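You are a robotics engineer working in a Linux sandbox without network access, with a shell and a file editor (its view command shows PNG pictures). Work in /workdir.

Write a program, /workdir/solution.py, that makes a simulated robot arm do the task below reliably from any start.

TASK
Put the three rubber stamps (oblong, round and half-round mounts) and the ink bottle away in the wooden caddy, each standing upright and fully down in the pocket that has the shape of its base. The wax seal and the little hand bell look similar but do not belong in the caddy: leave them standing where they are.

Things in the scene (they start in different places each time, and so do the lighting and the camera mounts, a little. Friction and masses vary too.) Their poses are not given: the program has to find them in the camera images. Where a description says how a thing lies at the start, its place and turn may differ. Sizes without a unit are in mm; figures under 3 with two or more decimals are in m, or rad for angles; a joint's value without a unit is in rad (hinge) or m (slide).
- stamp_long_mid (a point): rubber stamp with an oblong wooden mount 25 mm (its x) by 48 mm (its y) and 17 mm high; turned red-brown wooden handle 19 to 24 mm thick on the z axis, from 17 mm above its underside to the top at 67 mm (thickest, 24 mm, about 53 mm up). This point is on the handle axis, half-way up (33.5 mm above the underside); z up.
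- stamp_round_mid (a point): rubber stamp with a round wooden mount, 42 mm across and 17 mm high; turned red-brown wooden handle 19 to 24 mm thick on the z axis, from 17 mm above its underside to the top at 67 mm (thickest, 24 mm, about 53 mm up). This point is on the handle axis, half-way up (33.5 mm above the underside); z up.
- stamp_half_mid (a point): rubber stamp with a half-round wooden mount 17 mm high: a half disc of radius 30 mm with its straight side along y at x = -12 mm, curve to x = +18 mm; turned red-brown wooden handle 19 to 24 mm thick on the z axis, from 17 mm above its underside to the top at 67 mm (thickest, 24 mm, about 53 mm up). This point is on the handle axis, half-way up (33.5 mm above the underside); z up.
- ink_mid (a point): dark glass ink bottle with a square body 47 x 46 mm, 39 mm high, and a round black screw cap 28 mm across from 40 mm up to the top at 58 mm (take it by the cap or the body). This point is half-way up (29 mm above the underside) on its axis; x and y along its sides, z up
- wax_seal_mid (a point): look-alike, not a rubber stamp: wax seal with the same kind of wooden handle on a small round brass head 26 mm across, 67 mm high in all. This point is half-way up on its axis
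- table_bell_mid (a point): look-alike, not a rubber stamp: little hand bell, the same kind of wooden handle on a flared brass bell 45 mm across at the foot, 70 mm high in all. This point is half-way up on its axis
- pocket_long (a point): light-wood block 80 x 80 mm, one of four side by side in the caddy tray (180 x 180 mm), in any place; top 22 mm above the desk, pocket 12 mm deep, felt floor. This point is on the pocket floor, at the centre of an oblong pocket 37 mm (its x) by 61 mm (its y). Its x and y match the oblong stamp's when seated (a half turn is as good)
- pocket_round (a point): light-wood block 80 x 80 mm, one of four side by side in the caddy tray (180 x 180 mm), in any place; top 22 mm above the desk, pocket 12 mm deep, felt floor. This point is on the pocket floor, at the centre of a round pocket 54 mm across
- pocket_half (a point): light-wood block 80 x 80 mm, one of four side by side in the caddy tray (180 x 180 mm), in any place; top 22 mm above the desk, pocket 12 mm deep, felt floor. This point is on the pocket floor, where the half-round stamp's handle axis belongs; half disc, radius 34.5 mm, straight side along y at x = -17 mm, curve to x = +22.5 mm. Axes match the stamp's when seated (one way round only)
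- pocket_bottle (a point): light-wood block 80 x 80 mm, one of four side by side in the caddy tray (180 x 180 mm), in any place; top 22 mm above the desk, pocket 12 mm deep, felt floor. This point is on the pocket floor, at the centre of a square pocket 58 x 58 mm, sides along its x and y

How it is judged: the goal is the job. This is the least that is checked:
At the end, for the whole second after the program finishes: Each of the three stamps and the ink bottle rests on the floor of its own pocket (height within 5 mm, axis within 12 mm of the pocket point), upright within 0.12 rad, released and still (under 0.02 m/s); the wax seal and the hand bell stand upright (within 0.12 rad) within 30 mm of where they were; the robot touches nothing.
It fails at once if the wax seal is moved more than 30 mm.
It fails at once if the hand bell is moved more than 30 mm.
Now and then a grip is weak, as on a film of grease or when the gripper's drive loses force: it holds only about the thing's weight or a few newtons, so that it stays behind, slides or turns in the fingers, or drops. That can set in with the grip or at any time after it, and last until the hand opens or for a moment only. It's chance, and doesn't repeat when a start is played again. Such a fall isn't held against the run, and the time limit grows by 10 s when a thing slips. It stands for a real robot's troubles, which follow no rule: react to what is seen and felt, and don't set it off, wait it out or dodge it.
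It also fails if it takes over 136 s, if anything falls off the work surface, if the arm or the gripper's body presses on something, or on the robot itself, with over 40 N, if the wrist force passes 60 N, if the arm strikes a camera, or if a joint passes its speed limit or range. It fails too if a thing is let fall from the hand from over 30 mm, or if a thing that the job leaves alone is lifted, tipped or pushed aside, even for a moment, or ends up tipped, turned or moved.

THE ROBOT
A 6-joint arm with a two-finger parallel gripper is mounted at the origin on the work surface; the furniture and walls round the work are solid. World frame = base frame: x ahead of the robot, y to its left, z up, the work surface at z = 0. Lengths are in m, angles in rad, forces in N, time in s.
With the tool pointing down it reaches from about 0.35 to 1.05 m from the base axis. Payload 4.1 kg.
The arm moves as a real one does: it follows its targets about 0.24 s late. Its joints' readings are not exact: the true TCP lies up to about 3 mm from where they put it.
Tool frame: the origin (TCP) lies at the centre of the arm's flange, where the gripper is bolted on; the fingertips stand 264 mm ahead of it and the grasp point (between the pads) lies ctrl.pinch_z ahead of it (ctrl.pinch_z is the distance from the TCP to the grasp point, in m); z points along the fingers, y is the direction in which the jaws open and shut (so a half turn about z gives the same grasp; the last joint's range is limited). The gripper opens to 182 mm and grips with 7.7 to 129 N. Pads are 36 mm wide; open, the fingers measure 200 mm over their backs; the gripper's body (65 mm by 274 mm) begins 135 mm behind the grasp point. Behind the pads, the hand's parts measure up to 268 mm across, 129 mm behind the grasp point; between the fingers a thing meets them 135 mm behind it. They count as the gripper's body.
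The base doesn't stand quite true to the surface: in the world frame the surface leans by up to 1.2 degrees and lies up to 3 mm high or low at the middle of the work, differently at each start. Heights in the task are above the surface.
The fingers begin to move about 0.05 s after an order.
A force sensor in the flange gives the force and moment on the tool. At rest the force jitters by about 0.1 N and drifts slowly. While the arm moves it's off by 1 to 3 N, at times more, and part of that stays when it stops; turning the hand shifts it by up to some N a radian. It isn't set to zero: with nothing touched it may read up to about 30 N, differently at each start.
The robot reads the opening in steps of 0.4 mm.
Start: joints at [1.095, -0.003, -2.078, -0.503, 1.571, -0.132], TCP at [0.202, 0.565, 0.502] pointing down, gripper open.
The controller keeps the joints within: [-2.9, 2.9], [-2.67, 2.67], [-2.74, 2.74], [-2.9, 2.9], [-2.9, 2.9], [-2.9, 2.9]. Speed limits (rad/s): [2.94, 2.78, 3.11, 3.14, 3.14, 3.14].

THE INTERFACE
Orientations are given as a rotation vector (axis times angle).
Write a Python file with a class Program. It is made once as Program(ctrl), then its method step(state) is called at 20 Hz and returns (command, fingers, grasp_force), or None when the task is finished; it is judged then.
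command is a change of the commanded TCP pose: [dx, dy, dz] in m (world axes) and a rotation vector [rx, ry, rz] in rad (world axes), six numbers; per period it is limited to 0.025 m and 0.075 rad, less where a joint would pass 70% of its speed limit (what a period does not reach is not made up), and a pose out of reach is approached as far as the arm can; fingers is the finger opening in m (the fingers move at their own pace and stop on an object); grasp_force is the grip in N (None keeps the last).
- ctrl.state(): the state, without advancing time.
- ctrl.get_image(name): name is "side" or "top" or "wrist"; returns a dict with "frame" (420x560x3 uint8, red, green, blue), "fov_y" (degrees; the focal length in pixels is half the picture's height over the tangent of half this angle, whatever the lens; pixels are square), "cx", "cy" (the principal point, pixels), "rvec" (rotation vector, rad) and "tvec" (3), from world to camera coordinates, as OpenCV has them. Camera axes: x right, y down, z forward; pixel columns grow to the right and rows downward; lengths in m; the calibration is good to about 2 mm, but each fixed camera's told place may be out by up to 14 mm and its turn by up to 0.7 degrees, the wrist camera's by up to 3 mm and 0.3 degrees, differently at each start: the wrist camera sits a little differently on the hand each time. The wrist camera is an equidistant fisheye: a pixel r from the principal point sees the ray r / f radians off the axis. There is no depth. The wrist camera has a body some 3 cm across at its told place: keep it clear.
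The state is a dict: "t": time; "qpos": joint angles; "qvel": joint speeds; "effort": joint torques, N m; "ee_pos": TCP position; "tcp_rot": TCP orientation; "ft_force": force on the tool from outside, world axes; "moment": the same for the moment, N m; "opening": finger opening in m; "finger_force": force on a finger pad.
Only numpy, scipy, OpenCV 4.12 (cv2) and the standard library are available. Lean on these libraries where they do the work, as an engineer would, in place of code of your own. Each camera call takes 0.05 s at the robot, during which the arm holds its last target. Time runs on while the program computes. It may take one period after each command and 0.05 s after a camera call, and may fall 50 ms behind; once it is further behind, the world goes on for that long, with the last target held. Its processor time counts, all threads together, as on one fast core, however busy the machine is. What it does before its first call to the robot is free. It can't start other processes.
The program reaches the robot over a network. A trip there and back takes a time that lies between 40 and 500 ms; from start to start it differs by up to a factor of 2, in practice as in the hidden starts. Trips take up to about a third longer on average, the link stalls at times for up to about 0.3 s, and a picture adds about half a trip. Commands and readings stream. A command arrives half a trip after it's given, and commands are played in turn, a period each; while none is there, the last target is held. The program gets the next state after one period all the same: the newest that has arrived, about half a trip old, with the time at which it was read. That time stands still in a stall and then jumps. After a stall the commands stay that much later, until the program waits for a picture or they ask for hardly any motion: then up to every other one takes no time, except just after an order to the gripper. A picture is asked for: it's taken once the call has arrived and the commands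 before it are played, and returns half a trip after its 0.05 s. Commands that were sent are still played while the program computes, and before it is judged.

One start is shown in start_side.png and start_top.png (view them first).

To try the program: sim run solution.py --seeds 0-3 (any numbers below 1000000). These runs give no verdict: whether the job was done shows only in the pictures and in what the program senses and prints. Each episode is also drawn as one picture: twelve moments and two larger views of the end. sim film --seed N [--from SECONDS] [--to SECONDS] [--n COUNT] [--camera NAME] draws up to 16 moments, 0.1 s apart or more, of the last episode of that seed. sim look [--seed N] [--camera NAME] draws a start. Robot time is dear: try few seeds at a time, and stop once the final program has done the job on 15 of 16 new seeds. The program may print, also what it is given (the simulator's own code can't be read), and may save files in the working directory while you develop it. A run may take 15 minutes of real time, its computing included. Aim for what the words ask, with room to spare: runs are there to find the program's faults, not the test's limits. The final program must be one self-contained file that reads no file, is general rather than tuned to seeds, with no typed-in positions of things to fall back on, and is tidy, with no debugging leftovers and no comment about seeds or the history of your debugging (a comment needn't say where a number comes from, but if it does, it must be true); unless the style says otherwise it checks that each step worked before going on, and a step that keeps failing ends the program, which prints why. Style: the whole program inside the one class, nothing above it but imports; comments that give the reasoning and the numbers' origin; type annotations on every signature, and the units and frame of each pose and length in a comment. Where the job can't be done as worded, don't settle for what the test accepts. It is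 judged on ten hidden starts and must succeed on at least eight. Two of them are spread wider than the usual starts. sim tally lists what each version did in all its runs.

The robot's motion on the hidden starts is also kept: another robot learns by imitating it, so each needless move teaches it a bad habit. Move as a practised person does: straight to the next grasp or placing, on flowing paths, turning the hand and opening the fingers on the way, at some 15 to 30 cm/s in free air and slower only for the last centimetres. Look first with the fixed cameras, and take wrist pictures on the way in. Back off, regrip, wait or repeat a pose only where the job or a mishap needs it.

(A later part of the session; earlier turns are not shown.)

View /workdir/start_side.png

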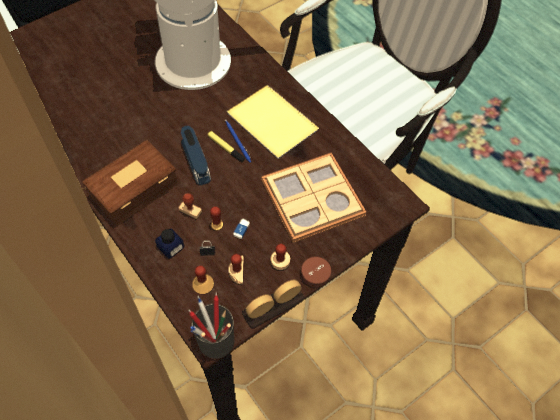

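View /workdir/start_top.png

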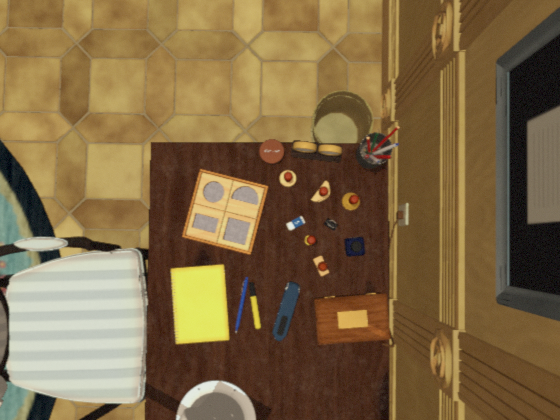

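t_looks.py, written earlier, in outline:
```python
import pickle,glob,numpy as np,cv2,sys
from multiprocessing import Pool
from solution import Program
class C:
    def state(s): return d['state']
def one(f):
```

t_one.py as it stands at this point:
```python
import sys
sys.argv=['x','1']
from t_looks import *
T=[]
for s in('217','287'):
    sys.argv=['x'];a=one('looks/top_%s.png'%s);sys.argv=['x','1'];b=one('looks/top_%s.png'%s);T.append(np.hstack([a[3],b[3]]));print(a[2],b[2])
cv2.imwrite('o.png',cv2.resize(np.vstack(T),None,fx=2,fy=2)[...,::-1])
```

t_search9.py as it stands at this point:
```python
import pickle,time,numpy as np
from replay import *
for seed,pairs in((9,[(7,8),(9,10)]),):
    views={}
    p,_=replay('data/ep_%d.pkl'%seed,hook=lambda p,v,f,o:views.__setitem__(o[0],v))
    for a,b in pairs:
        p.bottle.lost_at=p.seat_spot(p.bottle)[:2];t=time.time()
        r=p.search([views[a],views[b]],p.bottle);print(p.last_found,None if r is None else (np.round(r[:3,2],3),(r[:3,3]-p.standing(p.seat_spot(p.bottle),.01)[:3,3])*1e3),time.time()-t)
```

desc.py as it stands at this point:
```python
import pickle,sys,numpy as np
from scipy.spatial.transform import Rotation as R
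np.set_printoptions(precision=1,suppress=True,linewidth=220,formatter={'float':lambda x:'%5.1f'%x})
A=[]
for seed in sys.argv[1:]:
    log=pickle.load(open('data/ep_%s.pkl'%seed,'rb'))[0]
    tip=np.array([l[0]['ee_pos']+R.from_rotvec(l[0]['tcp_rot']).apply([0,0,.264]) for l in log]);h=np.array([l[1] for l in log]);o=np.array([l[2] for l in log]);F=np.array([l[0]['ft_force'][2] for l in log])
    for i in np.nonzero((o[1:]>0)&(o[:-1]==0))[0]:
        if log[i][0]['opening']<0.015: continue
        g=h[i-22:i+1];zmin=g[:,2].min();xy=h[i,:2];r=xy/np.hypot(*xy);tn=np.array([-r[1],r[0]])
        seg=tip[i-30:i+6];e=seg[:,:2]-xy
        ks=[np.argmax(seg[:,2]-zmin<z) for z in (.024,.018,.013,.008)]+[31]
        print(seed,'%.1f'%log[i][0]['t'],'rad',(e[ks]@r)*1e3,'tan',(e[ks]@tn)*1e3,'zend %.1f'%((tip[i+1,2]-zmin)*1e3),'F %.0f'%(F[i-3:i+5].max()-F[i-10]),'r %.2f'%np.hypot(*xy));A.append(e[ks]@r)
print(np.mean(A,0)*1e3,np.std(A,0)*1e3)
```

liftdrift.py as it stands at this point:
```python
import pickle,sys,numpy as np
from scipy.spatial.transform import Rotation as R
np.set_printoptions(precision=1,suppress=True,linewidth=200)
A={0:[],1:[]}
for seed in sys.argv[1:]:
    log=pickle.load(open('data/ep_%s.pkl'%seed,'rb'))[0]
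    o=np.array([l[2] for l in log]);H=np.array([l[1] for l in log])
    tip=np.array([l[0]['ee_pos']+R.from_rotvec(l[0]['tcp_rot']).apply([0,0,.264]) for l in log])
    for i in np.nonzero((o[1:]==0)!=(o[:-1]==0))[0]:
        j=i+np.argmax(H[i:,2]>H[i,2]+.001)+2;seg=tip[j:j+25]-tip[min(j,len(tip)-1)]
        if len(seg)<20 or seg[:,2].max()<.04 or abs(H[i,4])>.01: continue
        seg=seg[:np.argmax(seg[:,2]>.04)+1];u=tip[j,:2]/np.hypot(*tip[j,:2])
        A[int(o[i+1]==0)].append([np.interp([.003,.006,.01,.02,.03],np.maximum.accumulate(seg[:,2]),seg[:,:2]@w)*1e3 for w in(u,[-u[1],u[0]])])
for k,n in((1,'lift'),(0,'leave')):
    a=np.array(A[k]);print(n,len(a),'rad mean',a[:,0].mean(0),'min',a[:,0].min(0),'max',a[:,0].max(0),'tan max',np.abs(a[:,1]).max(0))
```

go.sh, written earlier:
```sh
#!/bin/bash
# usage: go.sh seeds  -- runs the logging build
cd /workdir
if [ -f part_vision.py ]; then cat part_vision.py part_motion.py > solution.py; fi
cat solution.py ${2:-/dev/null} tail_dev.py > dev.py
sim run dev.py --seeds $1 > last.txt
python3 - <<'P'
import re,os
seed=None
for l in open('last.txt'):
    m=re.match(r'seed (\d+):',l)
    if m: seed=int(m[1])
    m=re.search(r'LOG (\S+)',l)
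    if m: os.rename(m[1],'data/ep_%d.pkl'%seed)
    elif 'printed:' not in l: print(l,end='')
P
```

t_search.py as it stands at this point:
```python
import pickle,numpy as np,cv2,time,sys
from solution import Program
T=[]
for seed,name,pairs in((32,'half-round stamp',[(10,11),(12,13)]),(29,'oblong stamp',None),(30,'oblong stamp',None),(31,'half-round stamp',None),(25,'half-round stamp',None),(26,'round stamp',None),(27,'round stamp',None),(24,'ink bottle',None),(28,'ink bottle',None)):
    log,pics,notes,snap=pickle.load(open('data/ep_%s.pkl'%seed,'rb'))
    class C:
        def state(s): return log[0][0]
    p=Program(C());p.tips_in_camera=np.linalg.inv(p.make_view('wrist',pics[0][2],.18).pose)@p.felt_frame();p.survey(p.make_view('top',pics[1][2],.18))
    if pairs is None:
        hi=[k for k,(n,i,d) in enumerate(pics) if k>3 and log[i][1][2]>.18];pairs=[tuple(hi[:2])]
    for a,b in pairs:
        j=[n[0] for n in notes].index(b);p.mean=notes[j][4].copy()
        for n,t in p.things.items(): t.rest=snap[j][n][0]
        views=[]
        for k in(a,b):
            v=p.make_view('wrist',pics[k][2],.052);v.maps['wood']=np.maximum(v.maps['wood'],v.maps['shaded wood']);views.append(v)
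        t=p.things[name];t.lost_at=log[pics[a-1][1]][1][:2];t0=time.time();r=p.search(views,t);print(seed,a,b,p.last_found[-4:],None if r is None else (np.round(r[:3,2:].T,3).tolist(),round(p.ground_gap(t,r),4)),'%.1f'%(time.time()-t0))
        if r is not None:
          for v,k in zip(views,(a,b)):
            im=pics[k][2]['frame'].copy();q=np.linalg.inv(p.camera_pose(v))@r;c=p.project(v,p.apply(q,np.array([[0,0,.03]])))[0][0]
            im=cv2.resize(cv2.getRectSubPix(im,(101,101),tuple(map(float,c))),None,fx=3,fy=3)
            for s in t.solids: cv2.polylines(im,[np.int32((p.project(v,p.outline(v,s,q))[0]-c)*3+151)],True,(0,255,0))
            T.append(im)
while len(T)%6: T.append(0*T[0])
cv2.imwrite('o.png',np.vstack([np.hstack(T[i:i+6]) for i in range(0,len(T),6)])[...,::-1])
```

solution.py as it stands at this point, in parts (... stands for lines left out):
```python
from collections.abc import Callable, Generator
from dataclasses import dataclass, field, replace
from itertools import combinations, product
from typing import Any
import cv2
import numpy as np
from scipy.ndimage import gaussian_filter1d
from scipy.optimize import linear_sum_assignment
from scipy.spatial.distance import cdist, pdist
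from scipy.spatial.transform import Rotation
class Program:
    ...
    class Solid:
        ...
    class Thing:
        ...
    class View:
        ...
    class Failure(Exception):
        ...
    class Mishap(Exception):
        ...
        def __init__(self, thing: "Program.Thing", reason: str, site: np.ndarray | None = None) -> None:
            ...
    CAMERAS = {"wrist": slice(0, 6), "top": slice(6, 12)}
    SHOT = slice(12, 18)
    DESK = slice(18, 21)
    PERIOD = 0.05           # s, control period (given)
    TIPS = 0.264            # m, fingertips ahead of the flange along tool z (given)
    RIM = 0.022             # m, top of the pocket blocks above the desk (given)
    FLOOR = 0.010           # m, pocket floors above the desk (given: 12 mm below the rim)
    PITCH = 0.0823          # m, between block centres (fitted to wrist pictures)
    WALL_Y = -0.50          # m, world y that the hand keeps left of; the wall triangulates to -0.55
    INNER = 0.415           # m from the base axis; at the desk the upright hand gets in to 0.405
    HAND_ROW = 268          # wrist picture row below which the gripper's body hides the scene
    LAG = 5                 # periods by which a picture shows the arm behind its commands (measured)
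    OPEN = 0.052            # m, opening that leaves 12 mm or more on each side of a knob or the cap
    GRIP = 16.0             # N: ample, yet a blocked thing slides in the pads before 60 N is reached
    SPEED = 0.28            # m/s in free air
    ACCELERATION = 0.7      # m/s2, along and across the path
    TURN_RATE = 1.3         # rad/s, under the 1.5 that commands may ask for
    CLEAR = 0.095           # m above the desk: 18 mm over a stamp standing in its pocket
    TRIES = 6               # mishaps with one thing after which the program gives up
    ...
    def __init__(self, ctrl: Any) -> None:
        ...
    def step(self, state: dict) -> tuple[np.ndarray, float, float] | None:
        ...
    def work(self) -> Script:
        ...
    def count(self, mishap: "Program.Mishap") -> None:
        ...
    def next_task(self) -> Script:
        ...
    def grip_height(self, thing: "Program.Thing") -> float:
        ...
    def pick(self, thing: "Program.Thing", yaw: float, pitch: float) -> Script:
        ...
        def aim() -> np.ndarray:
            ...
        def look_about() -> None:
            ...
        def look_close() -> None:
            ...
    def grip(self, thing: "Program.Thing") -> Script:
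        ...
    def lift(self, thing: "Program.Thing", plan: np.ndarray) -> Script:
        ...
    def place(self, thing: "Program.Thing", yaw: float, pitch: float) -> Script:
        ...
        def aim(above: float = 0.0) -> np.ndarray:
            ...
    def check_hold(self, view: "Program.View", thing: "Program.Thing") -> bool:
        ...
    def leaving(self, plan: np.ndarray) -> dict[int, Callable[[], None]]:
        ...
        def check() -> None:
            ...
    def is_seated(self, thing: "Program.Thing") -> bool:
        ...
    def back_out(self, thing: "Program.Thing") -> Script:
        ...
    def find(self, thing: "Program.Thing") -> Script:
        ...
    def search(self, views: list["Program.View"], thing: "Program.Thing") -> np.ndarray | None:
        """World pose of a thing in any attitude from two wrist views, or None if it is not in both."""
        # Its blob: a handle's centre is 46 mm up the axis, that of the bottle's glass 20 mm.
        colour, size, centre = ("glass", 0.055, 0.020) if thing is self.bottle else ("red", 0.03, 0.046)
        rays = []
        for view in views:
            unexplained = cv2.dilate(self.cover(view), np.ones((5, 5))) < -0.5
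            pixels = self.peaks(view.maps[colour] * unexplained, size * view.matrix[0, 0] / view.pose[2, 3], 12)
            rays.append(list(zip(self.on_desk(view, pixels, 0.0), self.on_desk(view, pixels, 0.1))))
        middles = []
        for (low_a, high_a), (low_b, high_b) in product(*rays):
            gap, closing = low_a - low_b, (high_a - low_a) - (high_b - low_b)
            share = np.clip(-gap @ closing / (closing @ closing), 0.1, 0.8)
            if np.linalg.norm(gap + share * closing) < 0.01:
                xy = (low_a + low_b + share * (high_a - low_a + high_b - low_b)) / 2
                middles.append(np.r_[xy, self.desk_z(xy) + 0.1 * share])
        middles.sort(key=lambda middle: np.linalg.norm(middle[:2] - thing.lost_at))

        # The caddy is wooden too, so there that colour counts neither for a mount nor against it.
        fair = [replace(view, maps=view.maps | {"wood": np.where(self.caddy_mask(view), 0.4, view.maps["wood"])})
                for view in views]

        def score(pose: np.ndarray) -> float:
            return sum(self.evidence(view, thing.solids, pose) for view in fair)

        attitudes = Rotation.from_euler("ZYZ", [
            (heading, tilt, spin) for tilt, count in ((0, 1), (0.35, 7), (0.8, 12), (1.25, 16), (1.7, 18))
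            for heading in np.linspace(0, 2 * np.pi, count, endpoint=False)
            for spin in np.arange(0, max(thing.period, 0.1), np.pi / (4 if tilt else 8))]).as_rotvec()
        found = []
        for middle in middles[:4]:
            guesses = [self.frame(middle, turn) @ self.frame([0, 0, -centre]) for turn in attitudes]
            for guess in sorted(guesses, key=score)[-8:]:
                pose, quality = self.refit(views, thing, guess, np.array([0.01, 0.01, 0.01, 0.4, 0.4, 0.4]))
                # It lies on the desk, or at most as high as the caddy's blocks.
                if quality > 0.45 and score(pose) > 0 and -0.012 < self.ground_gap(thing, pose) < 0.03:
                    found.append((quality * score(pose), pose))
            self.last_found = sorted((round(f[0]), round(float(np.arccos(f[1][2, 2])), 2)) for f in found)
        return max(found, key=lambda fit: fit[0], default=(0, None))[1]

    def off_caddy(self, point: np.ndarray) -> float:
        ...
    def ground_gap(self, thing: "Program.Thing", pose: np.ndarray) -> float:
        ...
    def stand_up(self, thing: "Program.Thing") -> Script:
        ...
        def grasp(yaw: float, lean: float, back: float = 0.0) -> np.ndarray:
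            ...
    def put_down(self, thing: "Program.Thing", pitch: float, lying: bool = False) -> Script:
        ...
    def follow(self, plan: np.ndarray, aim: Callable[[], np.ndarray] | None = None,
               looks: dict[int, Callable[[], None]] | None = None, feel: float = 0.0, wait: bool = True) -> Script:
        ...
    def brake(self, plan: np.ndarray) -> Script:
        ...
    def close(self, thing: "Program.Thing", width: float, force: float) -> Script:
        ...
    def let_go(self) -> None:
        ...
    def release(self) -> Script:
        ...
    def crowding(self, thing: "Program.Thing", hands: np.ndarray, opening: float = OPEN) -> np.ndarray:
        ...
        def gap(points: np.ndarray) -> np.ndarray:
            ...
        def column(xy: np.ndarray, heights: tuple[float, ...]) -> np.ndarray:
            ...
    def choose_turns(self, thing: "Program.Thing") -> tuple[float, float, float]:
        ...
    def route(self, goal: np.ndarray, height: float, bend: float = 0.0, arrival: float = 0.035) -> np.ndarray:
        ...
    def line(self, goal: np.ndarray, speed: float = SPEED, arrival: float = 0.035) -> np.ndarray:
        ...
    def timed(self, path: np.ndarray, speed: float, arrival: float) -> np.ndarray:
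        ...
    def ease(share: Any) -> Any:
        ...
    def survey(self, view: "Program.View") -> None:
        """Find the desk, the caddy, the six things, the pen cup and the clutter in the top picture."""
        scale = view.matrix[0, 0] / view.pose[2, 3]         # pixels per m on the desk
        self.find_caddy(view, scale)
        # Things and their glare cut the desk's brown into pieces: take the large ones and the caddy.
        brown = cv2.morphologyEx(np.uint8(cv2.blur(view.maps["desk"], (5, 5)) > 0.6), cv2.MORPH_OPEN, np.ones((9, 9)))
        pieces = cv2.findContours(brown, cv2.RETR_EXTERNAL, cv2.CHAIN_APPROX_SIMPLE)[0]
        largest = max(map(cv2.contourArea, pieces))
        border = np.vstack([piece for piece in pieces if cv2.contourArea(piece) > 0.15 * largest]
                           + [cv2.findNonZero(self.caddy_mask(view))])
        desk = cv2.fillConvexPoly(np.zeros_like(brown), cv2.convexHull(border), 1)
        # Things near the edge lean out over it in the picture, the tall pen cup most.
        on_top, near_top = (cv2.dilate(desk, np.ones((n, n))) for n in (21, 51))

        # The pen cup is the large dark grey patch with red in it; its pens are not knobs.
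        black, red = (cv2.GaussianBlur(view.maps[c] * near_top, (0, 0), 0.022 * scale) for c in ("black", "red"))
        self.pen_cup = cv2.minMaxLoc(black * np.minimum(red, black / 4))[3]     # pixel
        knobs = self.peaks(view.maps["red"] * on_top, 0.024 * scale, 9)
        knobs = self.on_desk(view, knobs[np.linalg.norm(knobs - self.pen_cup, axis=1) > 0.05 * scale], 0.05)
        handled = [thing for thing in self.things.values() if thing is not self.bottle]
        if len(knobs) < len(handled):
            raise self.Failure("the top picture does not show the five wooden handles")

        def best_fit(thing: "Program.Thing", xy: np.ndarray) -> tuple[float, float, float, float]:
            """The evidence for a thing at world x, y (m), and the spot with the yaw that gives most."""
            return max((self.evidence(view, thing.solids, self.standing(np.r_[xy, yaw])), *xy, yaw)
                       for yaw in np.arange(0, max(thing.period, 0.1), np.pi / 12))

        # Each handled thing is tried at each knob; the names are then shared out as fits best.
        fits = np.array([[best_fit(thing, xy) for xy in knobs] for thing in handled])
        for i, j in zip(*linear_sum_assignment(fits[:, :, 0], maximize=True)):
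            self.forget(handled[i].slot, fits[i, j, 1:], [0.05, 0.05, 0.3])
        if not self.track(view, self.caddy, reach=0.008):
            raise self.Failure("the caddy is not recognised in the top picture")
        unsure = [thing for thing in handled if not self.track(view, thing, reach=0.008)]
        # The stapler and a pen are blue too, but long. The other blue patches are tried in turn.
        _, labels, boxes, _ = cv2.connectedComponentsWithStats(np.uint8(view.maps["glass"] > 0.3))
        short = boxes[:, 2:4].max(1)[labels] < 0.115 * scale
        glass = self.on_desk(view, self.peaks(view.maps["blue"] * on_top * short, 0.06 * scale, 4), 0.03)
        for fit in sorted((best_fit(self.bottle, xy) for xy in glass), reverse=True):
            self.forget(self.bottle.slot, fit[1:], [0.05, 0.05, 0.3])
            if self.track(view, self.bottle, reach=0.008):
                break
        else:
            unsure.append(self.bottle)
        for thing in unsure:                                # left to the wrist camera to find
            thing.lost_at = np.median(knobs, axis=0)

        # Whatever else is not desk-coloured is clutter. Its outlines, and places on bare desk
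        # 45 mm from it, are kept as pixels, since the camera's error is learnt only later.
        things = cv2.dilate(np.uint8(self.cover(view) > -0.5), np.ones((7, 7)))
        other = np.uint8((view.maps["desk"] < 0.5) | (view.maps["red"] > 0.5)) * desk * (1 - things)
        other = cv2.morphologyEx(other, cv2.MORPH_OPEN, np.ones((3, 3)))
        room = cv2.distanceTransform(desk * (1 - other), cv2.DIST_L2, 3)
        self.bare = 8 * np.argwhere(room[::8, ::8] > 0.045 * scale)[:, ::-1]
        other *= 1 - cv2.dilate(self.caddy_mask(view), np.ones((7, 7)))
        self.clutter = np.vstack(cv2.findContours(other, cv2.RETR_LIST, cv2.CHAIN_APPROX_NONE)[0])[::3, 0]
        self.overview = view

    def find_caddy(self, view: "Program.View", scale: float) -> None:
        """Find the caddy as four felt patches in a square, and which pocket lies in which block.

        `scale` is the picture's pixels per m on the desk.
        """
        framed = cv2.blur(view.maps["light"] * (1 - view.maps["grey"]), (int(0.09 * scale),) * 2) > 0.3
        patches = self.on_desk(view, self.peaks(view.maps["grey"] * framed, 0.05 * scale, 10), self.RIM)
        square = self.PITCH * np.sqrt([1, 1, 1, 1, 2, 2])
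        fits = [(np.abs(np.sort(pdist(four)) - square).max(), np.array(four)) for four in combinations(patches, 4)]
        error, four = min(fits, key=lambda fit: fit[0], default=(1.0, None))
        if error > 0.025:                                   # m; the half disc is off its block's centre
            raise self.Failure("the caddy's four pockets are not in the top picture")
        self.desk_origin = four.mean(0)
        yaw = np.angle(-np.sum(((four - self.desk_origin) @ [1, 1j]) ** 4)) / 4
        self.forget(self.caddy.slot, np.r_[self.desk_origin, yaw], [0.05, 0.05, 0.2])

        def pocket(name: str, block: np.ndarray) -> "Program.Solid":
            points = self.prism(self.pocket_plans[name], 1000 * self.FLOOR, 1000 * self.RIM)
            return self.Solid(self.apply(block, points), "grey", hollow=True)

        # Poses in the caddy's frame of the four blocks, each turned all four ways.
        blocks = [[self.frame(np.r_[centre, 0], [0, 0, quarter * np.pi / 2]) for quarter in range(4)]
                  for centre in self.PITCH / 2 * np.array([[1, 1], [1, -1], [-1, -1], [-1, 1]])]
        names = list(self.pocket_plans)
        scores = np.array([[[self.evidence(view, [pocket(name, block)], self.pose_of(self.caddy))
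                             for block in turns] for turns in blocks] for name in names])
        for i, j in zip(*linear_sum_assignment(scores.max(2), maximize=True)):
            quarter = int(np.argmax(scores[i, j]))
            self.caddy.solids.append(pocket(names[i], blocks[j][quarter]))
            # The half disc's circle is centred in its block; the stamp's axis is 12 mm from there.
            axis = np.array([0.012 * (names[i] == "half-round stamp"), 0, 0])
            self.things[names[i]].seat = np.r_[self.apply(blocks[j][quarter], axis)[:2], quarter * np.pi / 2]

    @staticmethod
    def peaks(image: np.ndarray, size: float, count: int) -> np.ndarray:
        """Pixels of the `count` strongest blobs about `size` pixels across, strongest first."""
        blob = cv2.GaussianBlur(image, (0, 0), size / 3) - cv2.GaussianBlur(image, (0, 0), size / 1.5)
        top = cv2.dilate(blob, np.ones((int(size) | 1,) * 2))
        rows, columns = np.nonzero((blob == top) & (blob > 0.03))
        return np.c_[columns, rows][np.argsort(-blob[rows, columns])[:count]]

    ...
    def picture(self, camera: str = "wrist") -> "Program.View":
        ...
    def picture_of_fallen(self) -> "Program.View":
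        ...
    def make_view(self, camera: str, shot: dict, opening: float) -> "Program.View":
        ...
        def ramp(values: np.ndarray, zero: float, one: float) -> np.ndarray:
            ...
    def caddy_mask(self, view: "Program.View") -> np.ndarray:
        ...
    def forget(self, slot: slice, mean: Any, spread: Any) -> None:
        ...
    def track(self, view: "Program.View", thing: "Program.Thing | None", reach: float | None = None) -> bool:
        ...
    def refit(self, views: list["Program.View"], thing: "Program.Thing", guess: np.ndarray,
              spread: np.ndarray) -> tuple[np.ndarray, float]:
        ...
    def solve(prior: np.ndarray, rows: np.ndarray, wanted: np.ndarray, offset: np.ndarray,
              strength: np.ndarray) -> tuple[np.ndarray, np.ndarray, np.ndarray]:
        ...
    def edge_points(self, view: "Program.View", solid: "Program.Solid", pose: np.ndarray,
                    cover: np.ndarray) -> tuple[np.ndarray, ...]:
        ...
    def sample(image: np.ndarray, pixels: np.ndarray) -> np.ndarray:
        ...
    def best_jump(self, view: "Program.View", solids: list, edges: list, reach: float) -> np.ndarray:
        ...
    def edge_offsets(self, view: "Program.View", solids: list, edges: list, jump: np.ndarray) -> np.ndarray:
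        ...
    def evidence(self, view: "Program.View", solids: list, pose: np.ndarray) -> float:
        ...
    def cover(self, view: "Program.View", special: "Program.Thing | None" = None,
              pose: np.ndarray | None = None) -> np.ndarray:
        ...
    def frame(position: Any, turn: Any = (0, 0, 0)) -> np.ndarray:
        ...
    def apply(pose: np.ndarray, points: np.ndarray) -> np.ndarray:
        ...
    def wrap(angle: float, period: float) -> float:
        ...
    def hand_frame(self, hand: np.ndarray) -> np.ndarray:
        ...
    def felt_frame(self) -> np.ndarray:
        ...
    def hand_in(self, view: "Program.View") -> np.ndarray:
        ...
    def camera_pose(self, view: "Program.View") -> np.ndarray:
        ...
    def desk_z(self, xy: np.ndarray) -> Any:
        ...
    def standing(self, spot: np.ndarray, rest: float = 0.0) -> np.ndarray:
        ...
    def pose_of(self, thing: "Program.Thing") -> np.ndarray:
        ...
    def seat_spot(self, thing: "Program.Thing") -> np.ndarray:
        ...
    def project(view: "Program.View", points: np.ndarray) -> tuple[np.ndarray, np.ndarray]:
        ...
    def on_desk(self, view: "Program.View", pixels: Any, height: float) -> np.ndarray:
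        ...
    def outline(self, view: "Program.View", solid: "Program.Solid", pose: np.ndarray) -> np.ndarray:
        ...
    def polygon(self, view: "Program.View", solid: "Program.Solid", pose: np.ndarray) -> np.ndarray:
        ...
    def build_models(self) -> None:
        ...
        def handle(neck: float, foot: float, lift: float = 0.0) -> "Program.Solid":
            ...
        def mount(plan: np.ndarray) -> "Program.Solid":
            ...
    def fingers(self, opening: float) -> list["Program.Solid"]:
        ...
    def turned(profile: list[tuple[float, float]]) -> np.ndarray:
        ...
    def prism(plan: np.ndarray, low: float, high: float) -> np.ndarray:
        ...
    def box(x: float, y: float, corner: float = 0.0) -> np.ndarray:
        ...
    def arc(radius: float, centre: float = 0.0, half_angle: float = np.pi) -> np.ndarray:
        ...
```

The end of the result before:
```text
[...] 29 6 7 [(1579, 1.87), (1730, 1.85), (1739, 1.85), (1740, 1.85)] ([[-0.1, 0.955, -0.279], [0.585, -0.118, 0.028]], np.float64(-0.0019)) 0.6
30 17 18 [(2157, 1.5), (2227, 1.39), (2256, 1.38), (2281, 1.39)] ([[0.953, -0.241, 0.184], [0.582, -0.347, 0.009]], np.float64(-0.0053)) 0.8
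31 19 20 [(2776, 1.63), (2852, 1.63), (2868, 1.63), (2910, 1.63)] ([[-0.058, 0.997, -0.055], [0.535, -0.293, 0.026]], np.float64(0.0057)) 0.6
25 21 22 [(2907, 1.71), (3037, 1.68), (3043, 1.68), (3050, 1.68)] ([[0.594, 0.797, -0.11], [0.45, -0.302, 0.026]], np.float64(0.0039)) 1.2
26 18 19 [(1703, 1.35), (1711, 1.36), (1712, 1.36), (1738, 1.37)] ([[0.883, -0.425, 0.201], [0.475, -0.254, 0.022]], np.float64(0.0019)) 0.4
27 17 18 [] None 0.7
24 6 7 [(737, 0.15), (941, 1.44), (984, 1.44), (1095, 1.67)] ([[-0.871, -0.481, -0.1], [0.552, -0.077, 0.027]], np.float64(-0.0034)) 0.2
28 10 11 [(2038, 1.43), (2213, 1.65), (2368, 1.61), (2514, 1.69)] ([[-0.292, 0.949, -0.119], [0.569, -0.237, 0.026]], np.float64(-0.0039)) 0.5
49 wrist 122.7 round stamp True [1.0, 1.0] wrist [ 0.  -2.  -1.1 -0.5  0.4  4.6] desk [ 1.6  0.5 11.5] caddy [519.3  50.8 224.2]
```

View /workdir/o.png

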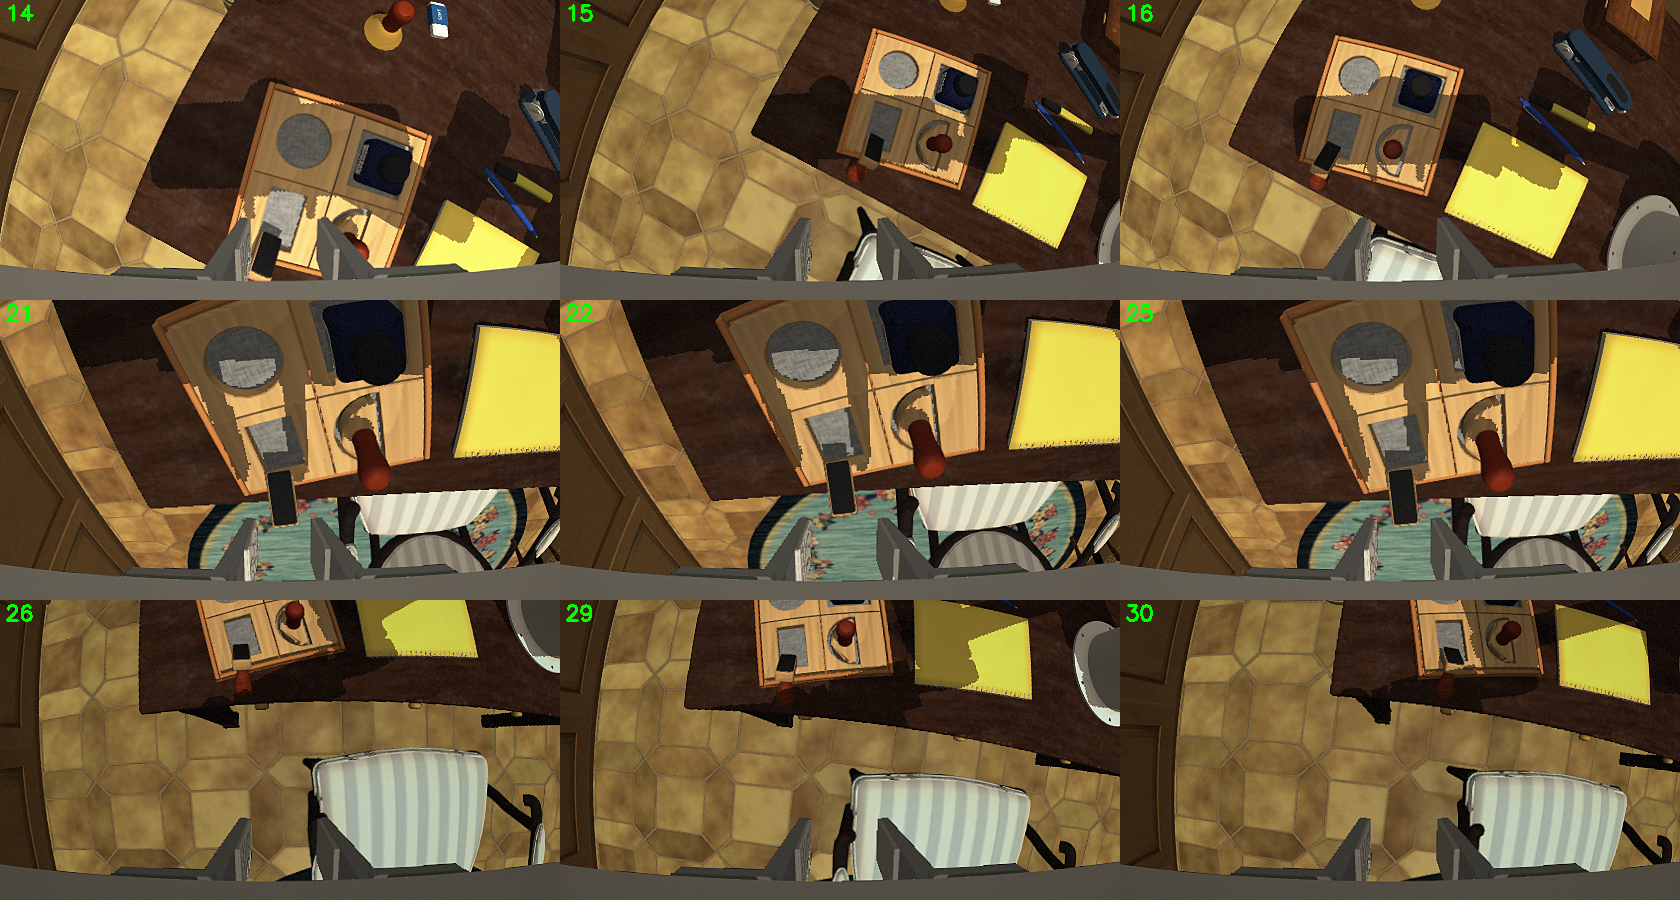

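```bash
cd /workdir && export OMP_NUM_THREADS=1 OPENBLAS_NUM_THREADS=1; sed -i 's/((0, 1), (0.35, 7), (0.8, 12), (1.25, 16), (1.7, 18))/((0, 1), (0.35, 7), (0.8, 12), (1.25, 16), (1.7, 18), (2.15, 14))/' solution.py
sed 's/^                # It lies on the desk, or at most.*/                print(np.round(middle,3),round(quality,2),round(score(pose)),round(self.ground_gap(thing,pose),3),round(float(np.arccos(pose[2,2])),2))/' solution.py > sol_dbg.py
sed -e 's/from solution/from sol_dbg/' -e "s/^for seed,name,pairs in.*/for seed,name,pairs in((27,'round stamp',None),):/" t_search.py | head -n -2 > t_s2.py; python3 t_s2.py
cat > t_one.py <<'E'
import sys
from t_looks import *
f='looks/top_309.png';fr=np.ascontiguousarray(cv2.imread(f)[...,::-1]);g=np.random.default_rng(2309);fr=np.uint8(np.clip(fr*g.uniform(.96,1.04,3)*g.uniform(.8,1.15)+g.normal(0,2,fr.shape),0,255))
p=Program(C());v=p.make_view('top',dict(d['top'],frame=fr),.1);G=lambda m:np.uint8(np.dstack([m*255]*3))
framed=cv2.blur(v.maps["light"] * (1 - v.maps["grey"]), (36,36)) > 0.3;k=p.peaks(v.maps['grey']*framed,20,10);print(k.tolist())
cv2.imwrite('o.png',np.hstack([fr,G(v.maps['grey']),G(v.maps['grey']*framed)])[...,::-1])
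E
python3 t_one.py
```

View /workdir/o.png

```text
[ 0.518 -0.025  0.013] 0.11 -1119 0.009 1.96
[ 0.518 -0.025  0.013] 0.07 -1294 -0.015 0.57
[ 0.518 -0.025  0.013] 0.21 -910 -0.001 2.13
[ 0.518 -0.025  0.013] 0.18 -1053 -0.009 1.13
[ 0.518 -0.025  0.013] 0.12 -457 -0.019 2.44
[ 0.518 -0.025  0.013] 0.14 -965 -0.03 1.69
[ 0.518 -0.025  0.013] 0.24 -705 -0.009 0.61
[ 0.518 -0.025  0.013] 0.1 -500 -0.044 0.41
[ 0.605 -0.029  0.014] 0.09 -912 -0.008 1.9
[ 0.605 -0.029  0.014] 0.17 -610 -0.015 0.41
[ 0.605 -0.029  0.014] 0.15 -626 -0.035 0.55
[ 0.605 -0.029  0.014] 0.21 -423 -0.021 2.29
[ 0.605 -0.029  0.014] 0.16 -664 -0.008 0.57
[ 0.605 -0.029  0.014] 0.2 -964 0.011 1.86
[ 0.605 -0.029  0.014] 0.24 -632 -0.002 0.34
[ 0.605 -0.029  0.014] 0.23 -216 -0.016 2.49
[ 0.442 -0.015  0.012] 0.16 -998 -0.005 1.52
[ 0.442 -0.015  0.012] 0.16 -909 -0.035 1.44
[ 0.442 -0.015  0.012] 0.21 -841 -0.009 0.86
[ 0.442 -0.015  0.012] 0.2 -813 -0.008 0.75
[ 0.442 -0.015  0.012] 0.26 -275 -0.038 2.68
[ 0.442 -0.015  0.012] 0.16 -704 -0.01 0.54
[ 0.442 -0.015  0.012] 0.29 -600 -0.001 1.99
[ 0.442 -0.015  0.012] 0.19 -1008 0.012 1.61
[ 0.666 -0.124  0.031] 0.21 819 0.004 2.26
[ 0.666 -0.124  0.031] 0.3 1025 0.016 1.71
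[ 0.666 -0.124  0.031] 0.22 1744 0.018 1.92
[ 0.666 -0.124  0.031] 0.21 1385 0.009 1.98
[ 0.666 -0.124  0.031] 0.28 280 0.01 1.95
[ 0.666 -0.124  0.031] 0.21 1612 0.018 1.77
[ 0.666 -0.124  0.031] 0.23 623 0.008 1.85
[ 0.666 -0.124  0.031] 0.27 1356 0.002 2.11
27 17 18 [] None 0.7
[[202, 174], [132, 248], [203, 208], [46, 237], [0, 208], [236, 201], [17, 393], [80, 389], [512, 287], [0, 327]]
```

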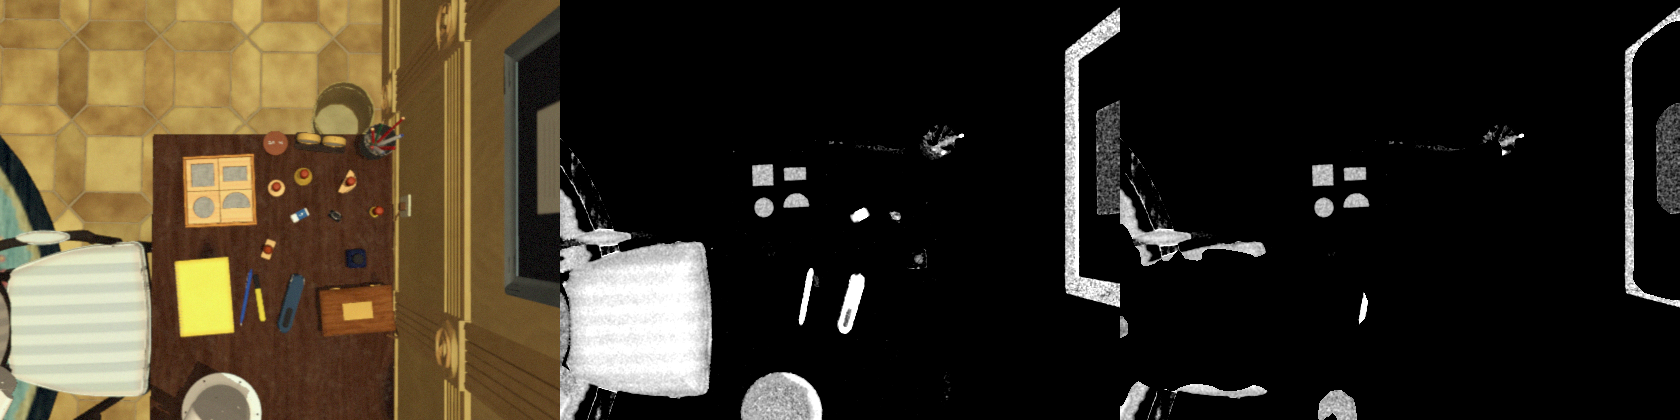

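```bash
cd /workdir && export OMP_NUM_THREADS=1 OPENBLAS_NUM_THREADS=1; python3 - <<'E'
s=open('solution.py').read()
def rep(a,b):
    global s
    assert s.count(a)==1,(s.count(a),a)
    s=s.replace(a,b)
rep("framed, 0.05 * scale, 10)","framed, 0.05 * scale, 16)")
rep('''    def peaks(image: np.ndarray, size: float, count: int) -> np.ndarray:
        """Pixels of the `count` strongest blobs about `size` pixels across, strongest first."""''','''    def peaks(image: np.ndarray, size: float, count: int, least: float = 0.03) -> np.ndarray:
        """Pixels of the `count` strongest blobs about `size` pixels across and of contrast over `least`."""''')
rep("(blob > 0.03)","(blob > least)")
rep('''            pixels = self.peaks(view.maps[colour] * unexplained, size * view.matrix[0, 0] / view.pose[2, 3], 12)
''','''            scale = view.matrix[0, 0] / view.pose[2, 3]     # pixels per m on the desk
            pixels = self.peaks(view.maps[colour] * unexplained, size * scale, 12, least=0.12)
''')
open('solution.py','w').write(s)
E
python3 t_search.py; python3 t_search9.py; for k in "" 2 3; do python3 t_looks.py $k | grep -v '^ *\[ *[0-9\[(]' | grep -v 'png  \['; done
```

```text
32 10 11 [(1591, 1.41), (1715, 1.41), (1994, 1.51), (2011, 1.51)] ([[0.537, -0.842, 0.062], [0.556, -0.085, 0.017]], np.float64(-0.0029)) 0.3
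32 12 13 [(2301, 1.58), (2385, 1.59), (2498, 1.59), (2522, 1.59)] ([[0.536, -0.844, -0.019], [0.555, -0.084, 0.02]], np.float64(-0.0004)) 0.3
29 6 7 [(1579, 1.87), (1730, 1.85), (1739, 1.85), (1740, 1.85)] ([[-0.1, 0.955, -0.279], [0.585, -0.118, 0.028]], np.float64(-0.0019)) 0.7
30 17 18 [(2157, 1.5), (2227, 1.39), (2256, 1.38), (2281, 1.39)] ([[0.953, -0.241, 0.184], [0.582, -0.347, 0.009]], np.float64(-0.0053)) 0.9
31 19 20 [(2776, 1.63), (2852, 1.63), (2868, 1.63), (2910, 1.63)] ([[-0.058, 0.997, -0.055], [0.535, -0.293, 0.026]], np.float64(0.0057)) 0.7
25 21 22 [(2907, 1.71), (3037, 1.68), (3043, 1.68), (3050, 1.68)] ([[0.594, 0.797, -0.11], [0.45, -0.302, 0.026]], np.float64(0.0039)) 1.0
26 18 19 [(1703, 1.35), (1711, 1.36), (1712, 1.36), (1738, 1.37)] ([[0.883, -0.425, 0.201], [0.475, -0.254, 0.022]], np.float64(0.0019)) 0.4
27 17 18 [(2005, 1.71), (2011, 1.71), (2034, 1.71), (2037, 1.71)] ([[-0.515, 0.847, -0.136], [0.431, -0.235, 0.023]], np.float64(0.0011)) 0.5
24 6 7 [(737, 0.15), (941, 1.44), (984, 1.44), (1095, 1.67)] ([[-0.871, -0.481, -0.1], [0.552, -0.077, 0.027]], np.float64(-0.0034)) 0.2
28 10 11 [(1745, 1.79), (1841, 1.92), (2213, 1.65), (2514, 1.69)] ([[-0.292, 0.949, -0.119], [0.569, -0.237, 0.026]], np.float64(-0.0039)) 0.2
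[(1935, 1.79), (2766, 1.88), (2799, 1.86), (2814, 1.86), (3420, 0.03), (3420, 0.05)] (array([-0.03, -0.01,  1.  ]), array([ 6.66,  1.88, -0.19])) 0.21747159957885742
[(2357, 1.95), (2530, 1.6), (2537, 1.54), (2663, 1.87), (2731, 2.18), (3039, 0.11), (3373, 0.02), (3386, 0.02)] (array([0.01, 0.02, 1.  ]), array([ 5.38,  1.2 , -2.87])) 0.21453189849853516
looks/top_177.png ink bottle [0.61, 1.0, 1.0, 1.0, 1.0, 1.0]
moved []
looks/top_177.png ink bottle [0.55, 1.0, 1.0, 1.0, 1.0, 1.0]
looks/top_306.png hand bell [0.9, 1.0, 1.0, 0.94, 1.0, 1.0]
looks/top_341.png hand bell [0.96, 0.8, 1.0, 1.0, 1.0, 1.0]
moved []
looks/top_177.png ink bottle [0.52, 1.0, 1.0, 1.0, 1.0, 1.0]
moved []
```

```bash
cd /workdir && export OMP_NUM_THREADS=1 OPENBLAS_NUM_THREADS=1; ./go.sh 38-44 | grep -v drawn; ./go.sh 34 | grep -v drawn; S="34 38 39 40 41 42 43 44"; python3 audit.py $S; python3 desc.py $S; python3 liftdrift.py $S; python3 - <<'E'
import pickle
for s in(34,38,39,40,41,42,43,44):
    n=pickle.load(open('data/ep_%d.pkl'%s,'rb'))[2]
    print(s,[(k,name[:6],ok,q) for k,name,ok,q,m in n if q and k>1 and (not ok or (name!='caddy' and min(q)<.75))])
E
```

```text
seed 38: ran (35.39 s, 0.4 s of it while the program computed)
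  peaks (forces smoothed over 0.04 s; joint_speed as a share of its limit): {'wrist_N': 7.0, 'joint_speed': 0.25}
    30.1 s: the oblong stamp is not seen down in its pocket.
    search [(179, 0.17), (205, 0.26), (250, 0.31), (253, 0.06), (332, 0.05), (358, 0.06), (359, 0.05), (363, 0.05)] [[-0.015, 0.053, 0.998], [0.498, 0.094, 0.011]]
    All four things are in their pockets.
    holds [(1.1, 0.0, 0.89), (-2.1, 0.0, 0.59), (0.4, 0.02, 0.33), (-2.1, 0.02, 0.68)]
seed 39: ran (33.87 s, 0.19 s of it while the program computed)
  peaks (forces smoothed over 0.04 s; joint_speed as a share of its limit): {'wrist_N': 9.13, 'joint_speed': 0.34}
    26.1 s: the oblong stamp is gripped too weakly.
    All four things are in their pockets.
    holds [(0.3, 0.0, 1.0), (-13.5, 0.11, 1.0), (0.7, 0.04, 0.71), (-1.7, 0.0, 1.0)]
seed 40: ran (31.0 s, 0.19 s of it while the program computed)
  peaks (forces smoothed over 0.04 s; joint_speed as a share of its limit): {'wrist_N': 8.94, 'joint_speed': 0.42}
    All four things are in their pockets.
    holds [(-2.4, 0.02, 0.95), (-0.7, 0.02, 0.81), (-6.7, 0.06, 1.0), (-1.8, 0.0, 0.95)]
seed 41: ran (35.58 s, 0.19 s of it while the program computed)
  peaks (forces smoothed over 0.04 s; joint_speed as a share of its limit): {'wrist_N': 16.97, 'joint_speed': 0.35}
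    5.2 s: the oblong stamp is gripped too weakly.
    6.0 s: the oblong stamp is gripped too weakly.
    6.7 s: the oblong stamp is gripped too weakly.
    All four things are in their pockets.
    holds [(0.0, 0.0, 1.0), (-10.2, 0.04, 0.81), (-1.4, 0.0, 0.8), (-0.4, 0.0, 1.0)]
seed 42: ran (39.0 s, 0.36 s of it while the program computed)
  peaks (forces smoothed over 0.04 s; joint_speed as a share of its limit): {'wrist_N': 7.45, 'joint_speed': 0.24}
    15.9 s: the oblong stamp is not seen down in its pocket.
    search [(283, 0.33), (345, 0.05), (347, 0.05), (373, 0.02), (471, 0.01), (555, 0.01), (563, 0.01), (571, 0.01)] [[0.007, 0.005, 1.0], [0.627, 0.117, 0.018]]
    All four things are in their pockets.
    holds [(0.9, 0.0, 0.59), (-2.5, 0.01, 0.7), (-0.8, 0.0, 0.85), (-1.6, 0.03, 0.83)]
seed 43: ran (32.42 s, 0.18 s of it while the program computed)
  peaks (forces smoothed over 0.04 s; joint_speed as a share of its limit): {'wrist_N': 8.91, 'joint_speed': 0.24}
    All four things are in their pockets.
    holds [(-0.4, 0.0, 1.0), (-1.3, 0.05, 0.8), (-0.2, 0.04, 0.77), (-1.4, 0.0, 1.0)]
seed 44: ran (33.75 s, 0.18 s of it while the program computed)
  peaks (forces smoothed over 0.04 s; joint_speed as a share of its limit): {'wrist_N': 7.75, 'joint_speed': 0.38}
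    All four things are in their pockets.
    holds [(-2.5, 0.0, 1.0), (-2.0, 0.0, 0.86), (-2.6, 0.0, 1.0), (0.6, 0.0, 1.0)]
7 run
seed 34: ran (32.87 s, 0.17 s of it while the program computed)
  peaks (forces smoothed over 0.04 s; joint_speed as a share of its limit): {'wrist_N': 8.66, 'joint_speed': 0.38}
    All four things are in their pockets.
    holds [(0.6, 0.0, 1.0), (0.0, 0.01, 0.83), (-3.0, 0.01, 1.0), (-1.0, 0.01, 0.96)]
1 run
34 fing:alike 15@4.5 fing:clutter 26@26.1 fing:other 16@23.1 fing:own 8@23.1 load:alike 24@6.6 load:clutter 22@19.4 load:other 13@21.0
38 fing:alike 22@24.2 fing:clutter 25@16.8 fing:other 23@14.4 fing:own 8@8.8 load:alike 36@25.0 load:clutter 28@17.7 load:other 11@27.5
39 fing:alike 36@24.8 fing:clutter 31@10.8 fing:other 15@22.9 fing:own 10@4.5 load:alike 29@11.2 load:clutter 28@11.3 load:other 13@20.6
40 fing:alike 29@16.4 fing:clutter 13@5.7 fing:other 17@14.8 fing:own 8@29.0 load:alike 26@18.6 load:clutter 12@6.0 load:other 14@26.9
41 fing:alike 30@4.4 fing:clutter 33@21.4 fing:other 10@25.6 fing:own 9@4.3 load:alike 19@15.5 load:other 17@31.3
42 fing:clutter 30@10.7 fing:other 15@9.0 fing:own 9@32.0 load:alike 31@25.4 load:other 14@26.0
43 fing:clutter 22@10.9 fing:other 23@22.4 fing:own 7@30.4 load:clutter 34@26.5 load:other 26@13.3
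44 fing:clutter 11@13.0 fing:other 20@31.4 fing:own 8@9.8 load:clutter 13@12.8 load:other 19@29.6
34 8.3 rad [  2.2   3.8   4.8   3.7   1.1] tan [  0.2   0.0  -0.1   0.1   0.4] zend 2.2 F 0 r 0.63
34 15.0 rad [  2.4   3.9   2.2   1.2  -0.1] tan [  0.1   0.0   0.2   0.4   0.6] zend 2.2 F 1 r 0.56
34 22.4 rad [  2.0   1.3   0.5   0.0  -0.2] tan [ -0.4  -0.2  -0.1  -0.0   0.0] zend 2.0 F 2 r 0.63
34 30.1 rad [  2.2   1.4   0.5  -0.0  -0.3] tan [ -0.5  -0.3  -0.2  -0.1  -0.1] zend 1.9 F 0 r 0.55
38 8.1 rad [  2.3   1.2   0.8   0.1  -0.2] tan [  0.5   0.7   0.7   0.8   0.9] zend 1.7 F -0 r 0.59
38 13.9 rad [  2.1   1.1   0.6  -0.1  -0.4] tan [  0.6   0.8   0.9   1.0   1.1] zend 1.6 F -0 r 0.51
38 20.8 rad [  2.4   4.2   4.9   3.8   0.6] tan [  0.7   0.4   0.3   0.5   0.9] zend 1.8 F -0 r 0.60
38 29.0 rad [  1.7   0.7   0.3  -0.4  -0.7] tan [  0.4   0.6   0.7   0.8   0.8] zend 1.6 F 0 r 0.51
39 8.1 rad [  2.1   1.2   0.4  -0.1  -0.2] tan [ -0.3   0.2   0.4   0.5   0.6] zend 1.8 F 0 r 0.54
39 14.6 rad [ -4.2  -2.9  -1.3   2.6   0.4] tan [ -8.6  -7.5  -4.8   0.1   0.5] zend 1.9 F 3 r 0.62
39 21.8 rad [  2.0   1.3   0.5   0.1   0.0] tan [ -0.6  -0.4  -0.2  -0.1   0.0] zend 1.9 F 0 r 0.65
39 26.1 rad [ -2.2   1.1   1.7   2.3   0.2] tan [  0.4  -0.1  -0.2  -0.3   0.5] zend 0.9 F 1 r 0.61
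39 31.1 rad [  1.3   0.7   0.3  -0.3  -0.6] tan [  0.2   0.4   0.5   0.6   0.7] zend 1.7 F 0 r 0.56
40 8.3 rad [  3.3   2.2   1.0   0.3   0.1] tan [ -0.7  -0.4  -0.0   0.2   0.4] zend 1.8 F -1 r 0.49
40 14.2 rad [  0.2   3.2   4.4   3.9   1.1] tan [ -0.2  -0.5  -0.7  -0.6  -0.2] zend 2.1 F 1 r 0.56
40 21.1 rad [  4.0   1.6   1.0   0.0  -0.4] tan [ -4.4  -0.3  -0.2  -0.1  -0.0] zend 1.8 F 2 r 0.58
40 28.3 rad [  2.3   1.2   0.8   0.0  -0.3] tan [ -0.1   0.1   0.2   0.3   0.4] zend 1.6 F 0 r 0.50
41 5.3 rad [  5.3   4.3   3.2   2.2   0.5] tan [ -0.6  -0.6  -0.4  -0.3   0.4] zend 1.0 F 3 r 0.58
41 6.0 rad [  5.3   4.3   3.2   2.2   0.5] tan [ -0.6  -0.6  -0.4  -0.3   0.4] zend 1.0 F 1 r 0.58
41 6.7 rad [  0.8   0.8   0.8   0.8   0.5] tan [ -0.1  -0.1  -0.1  -0.1   0.4] zend 1.0 F 0 r 0.58
41 10.4 rad [  2.1   1.5   0.6  -0.0   0.3] tan [  0.7   0.8   1.0   1.1   1.0] zend 2.0 F 0 r 0.52
41 17.7 rad [  1.1   0.8   1.2   0.4  -0.5] tan [ -0.5   0.2   0.8   0.9   1.0] zend 1.9 F 2 r 0.61
41 25.2 rad [  2.4   1.6   0.7   0.1  -0.1] tan [ -0.0   0.1   0.3   0.4   0.4] zend 1.8 F 1 r 0.54
41 32.9 rad [  2.3   4.7   3.8   2.8   0.7] tan [  0.6   0.4   0.5   0.6   0.9] zend 1.7 F 1 r 0.60
42 7.7 rad [  2.6   1.4   0.9   0.2  -0.1] tan [ -0.5   0.1   0.2   0.4   0.5] zend 1.6 F 1 r 0.56
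42 14.8 rad [  2.2   1.1   0.7   0.2  -0.0] tan [  0.1   0.4   0.4   0.5   0.5] zend 2.3 F 0 r 0.64
42 27.5 rad [  1.2   0.8   0.1  -0.5  -0.7] tan [ -0.1   0.0   0.1   0.2   0.2] zend 2.3 F 1 r 0.57
42 36.2 rad [  2.7   1.4   0.9   0.2  -0.1] tan [ -0.1   0.3   0.3   0.5   0.6] zend 2.4 F 1 r 0.64
43 7.8 rad [  3.1   4.8   4.9   2.5   0.9] tan [ -0.2  -0.2  -0.2   0.2   0.4] zend 1.9 F 6 r 0.64
43 14.7 rad [  2.8   4.6   5.2   3.1   0.8] tan [ -0.1  -0.2  -0.2   0.1   0.4] zend 2.0 F 0 r 0.64
43 21.9 rad [  2.9   1.6   0.4  -0.0  -0.2] tan [ -0.2   0.2   0.4   0.5   0.6] zend 1.9 F 0 r 0.57
43 29.7 rad [  1.8   1.0   0.2  -0.3  -0.4] tan [ -0.4  -0.1   0.0   0.1   0.1] zend 1.8 F 1 r 0.56
44 9.1 rad [  1.1   3.1   5.0   4.6   1.2] tan [ -0.7  -0.5  -0.3  -0.0   0.6] zend 1.9 F 1 r 0.62
44 16.2 rad [  2.6   1.8   0.9   0.3   0.1] tan [ -0.1   0.1   0.2   0.3   0.3] zend 2.0 F 0 r 0.56
44 23.3 rad [  2.7   2.0   1.1   0.5   0.2] tan [  0.1   0.3   0.4   0.5   0.5] zend 2.1 F 0 r 0.63
44 31.0 rad [  1.9   1.3   0.5   0.0  -0.0] tan [ -0.5  -0.3  -0.2  -0.1   0.4] zend 1.9 F 1 r 0.54
[  2.0   1.9   1.6   1.0   0.1] [  1.6   1.6   1.7   1.5   0.5]
lift 34 rad mean [-4.8 -4.9 -4.5 -3.1 -1.7] min [-6.9 -7.2 -7.2 -6.  -4.8] max [1.  1.3 1.7 3.1 4.2] tan max [2.3 2.5 2.6 2.7 2.8]
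leave 31 rad mean [-4.1 -4.1 -3.7 -2.7 -1.7] min [-6.9 -7.2 -7.2 -6.  -6.1] max [-0.1  0.   0.1  0.8  3.5] tan max [ 1.2  1.1  2.6  9.3 17.5]
34 []
38 [(10, 'round ', True, [0.67, 1.0]), (14, 'half-r', True, [0.64, 1.0]), (15, 'oblong', True, [0.66, 1.0]), (18, 'oblong', False, [0.0, 0.91]), (20, 'oblong', True, [0.71, 1.0])]
39 []
40 []
41 []
42 [(6, 'round ', True, [0.59, 1.0]), (10, 'oblong', False, [0.24, 0.97]), (18, 'ink bo', True, [0.53, 1.0])]
43 []
44 []
```

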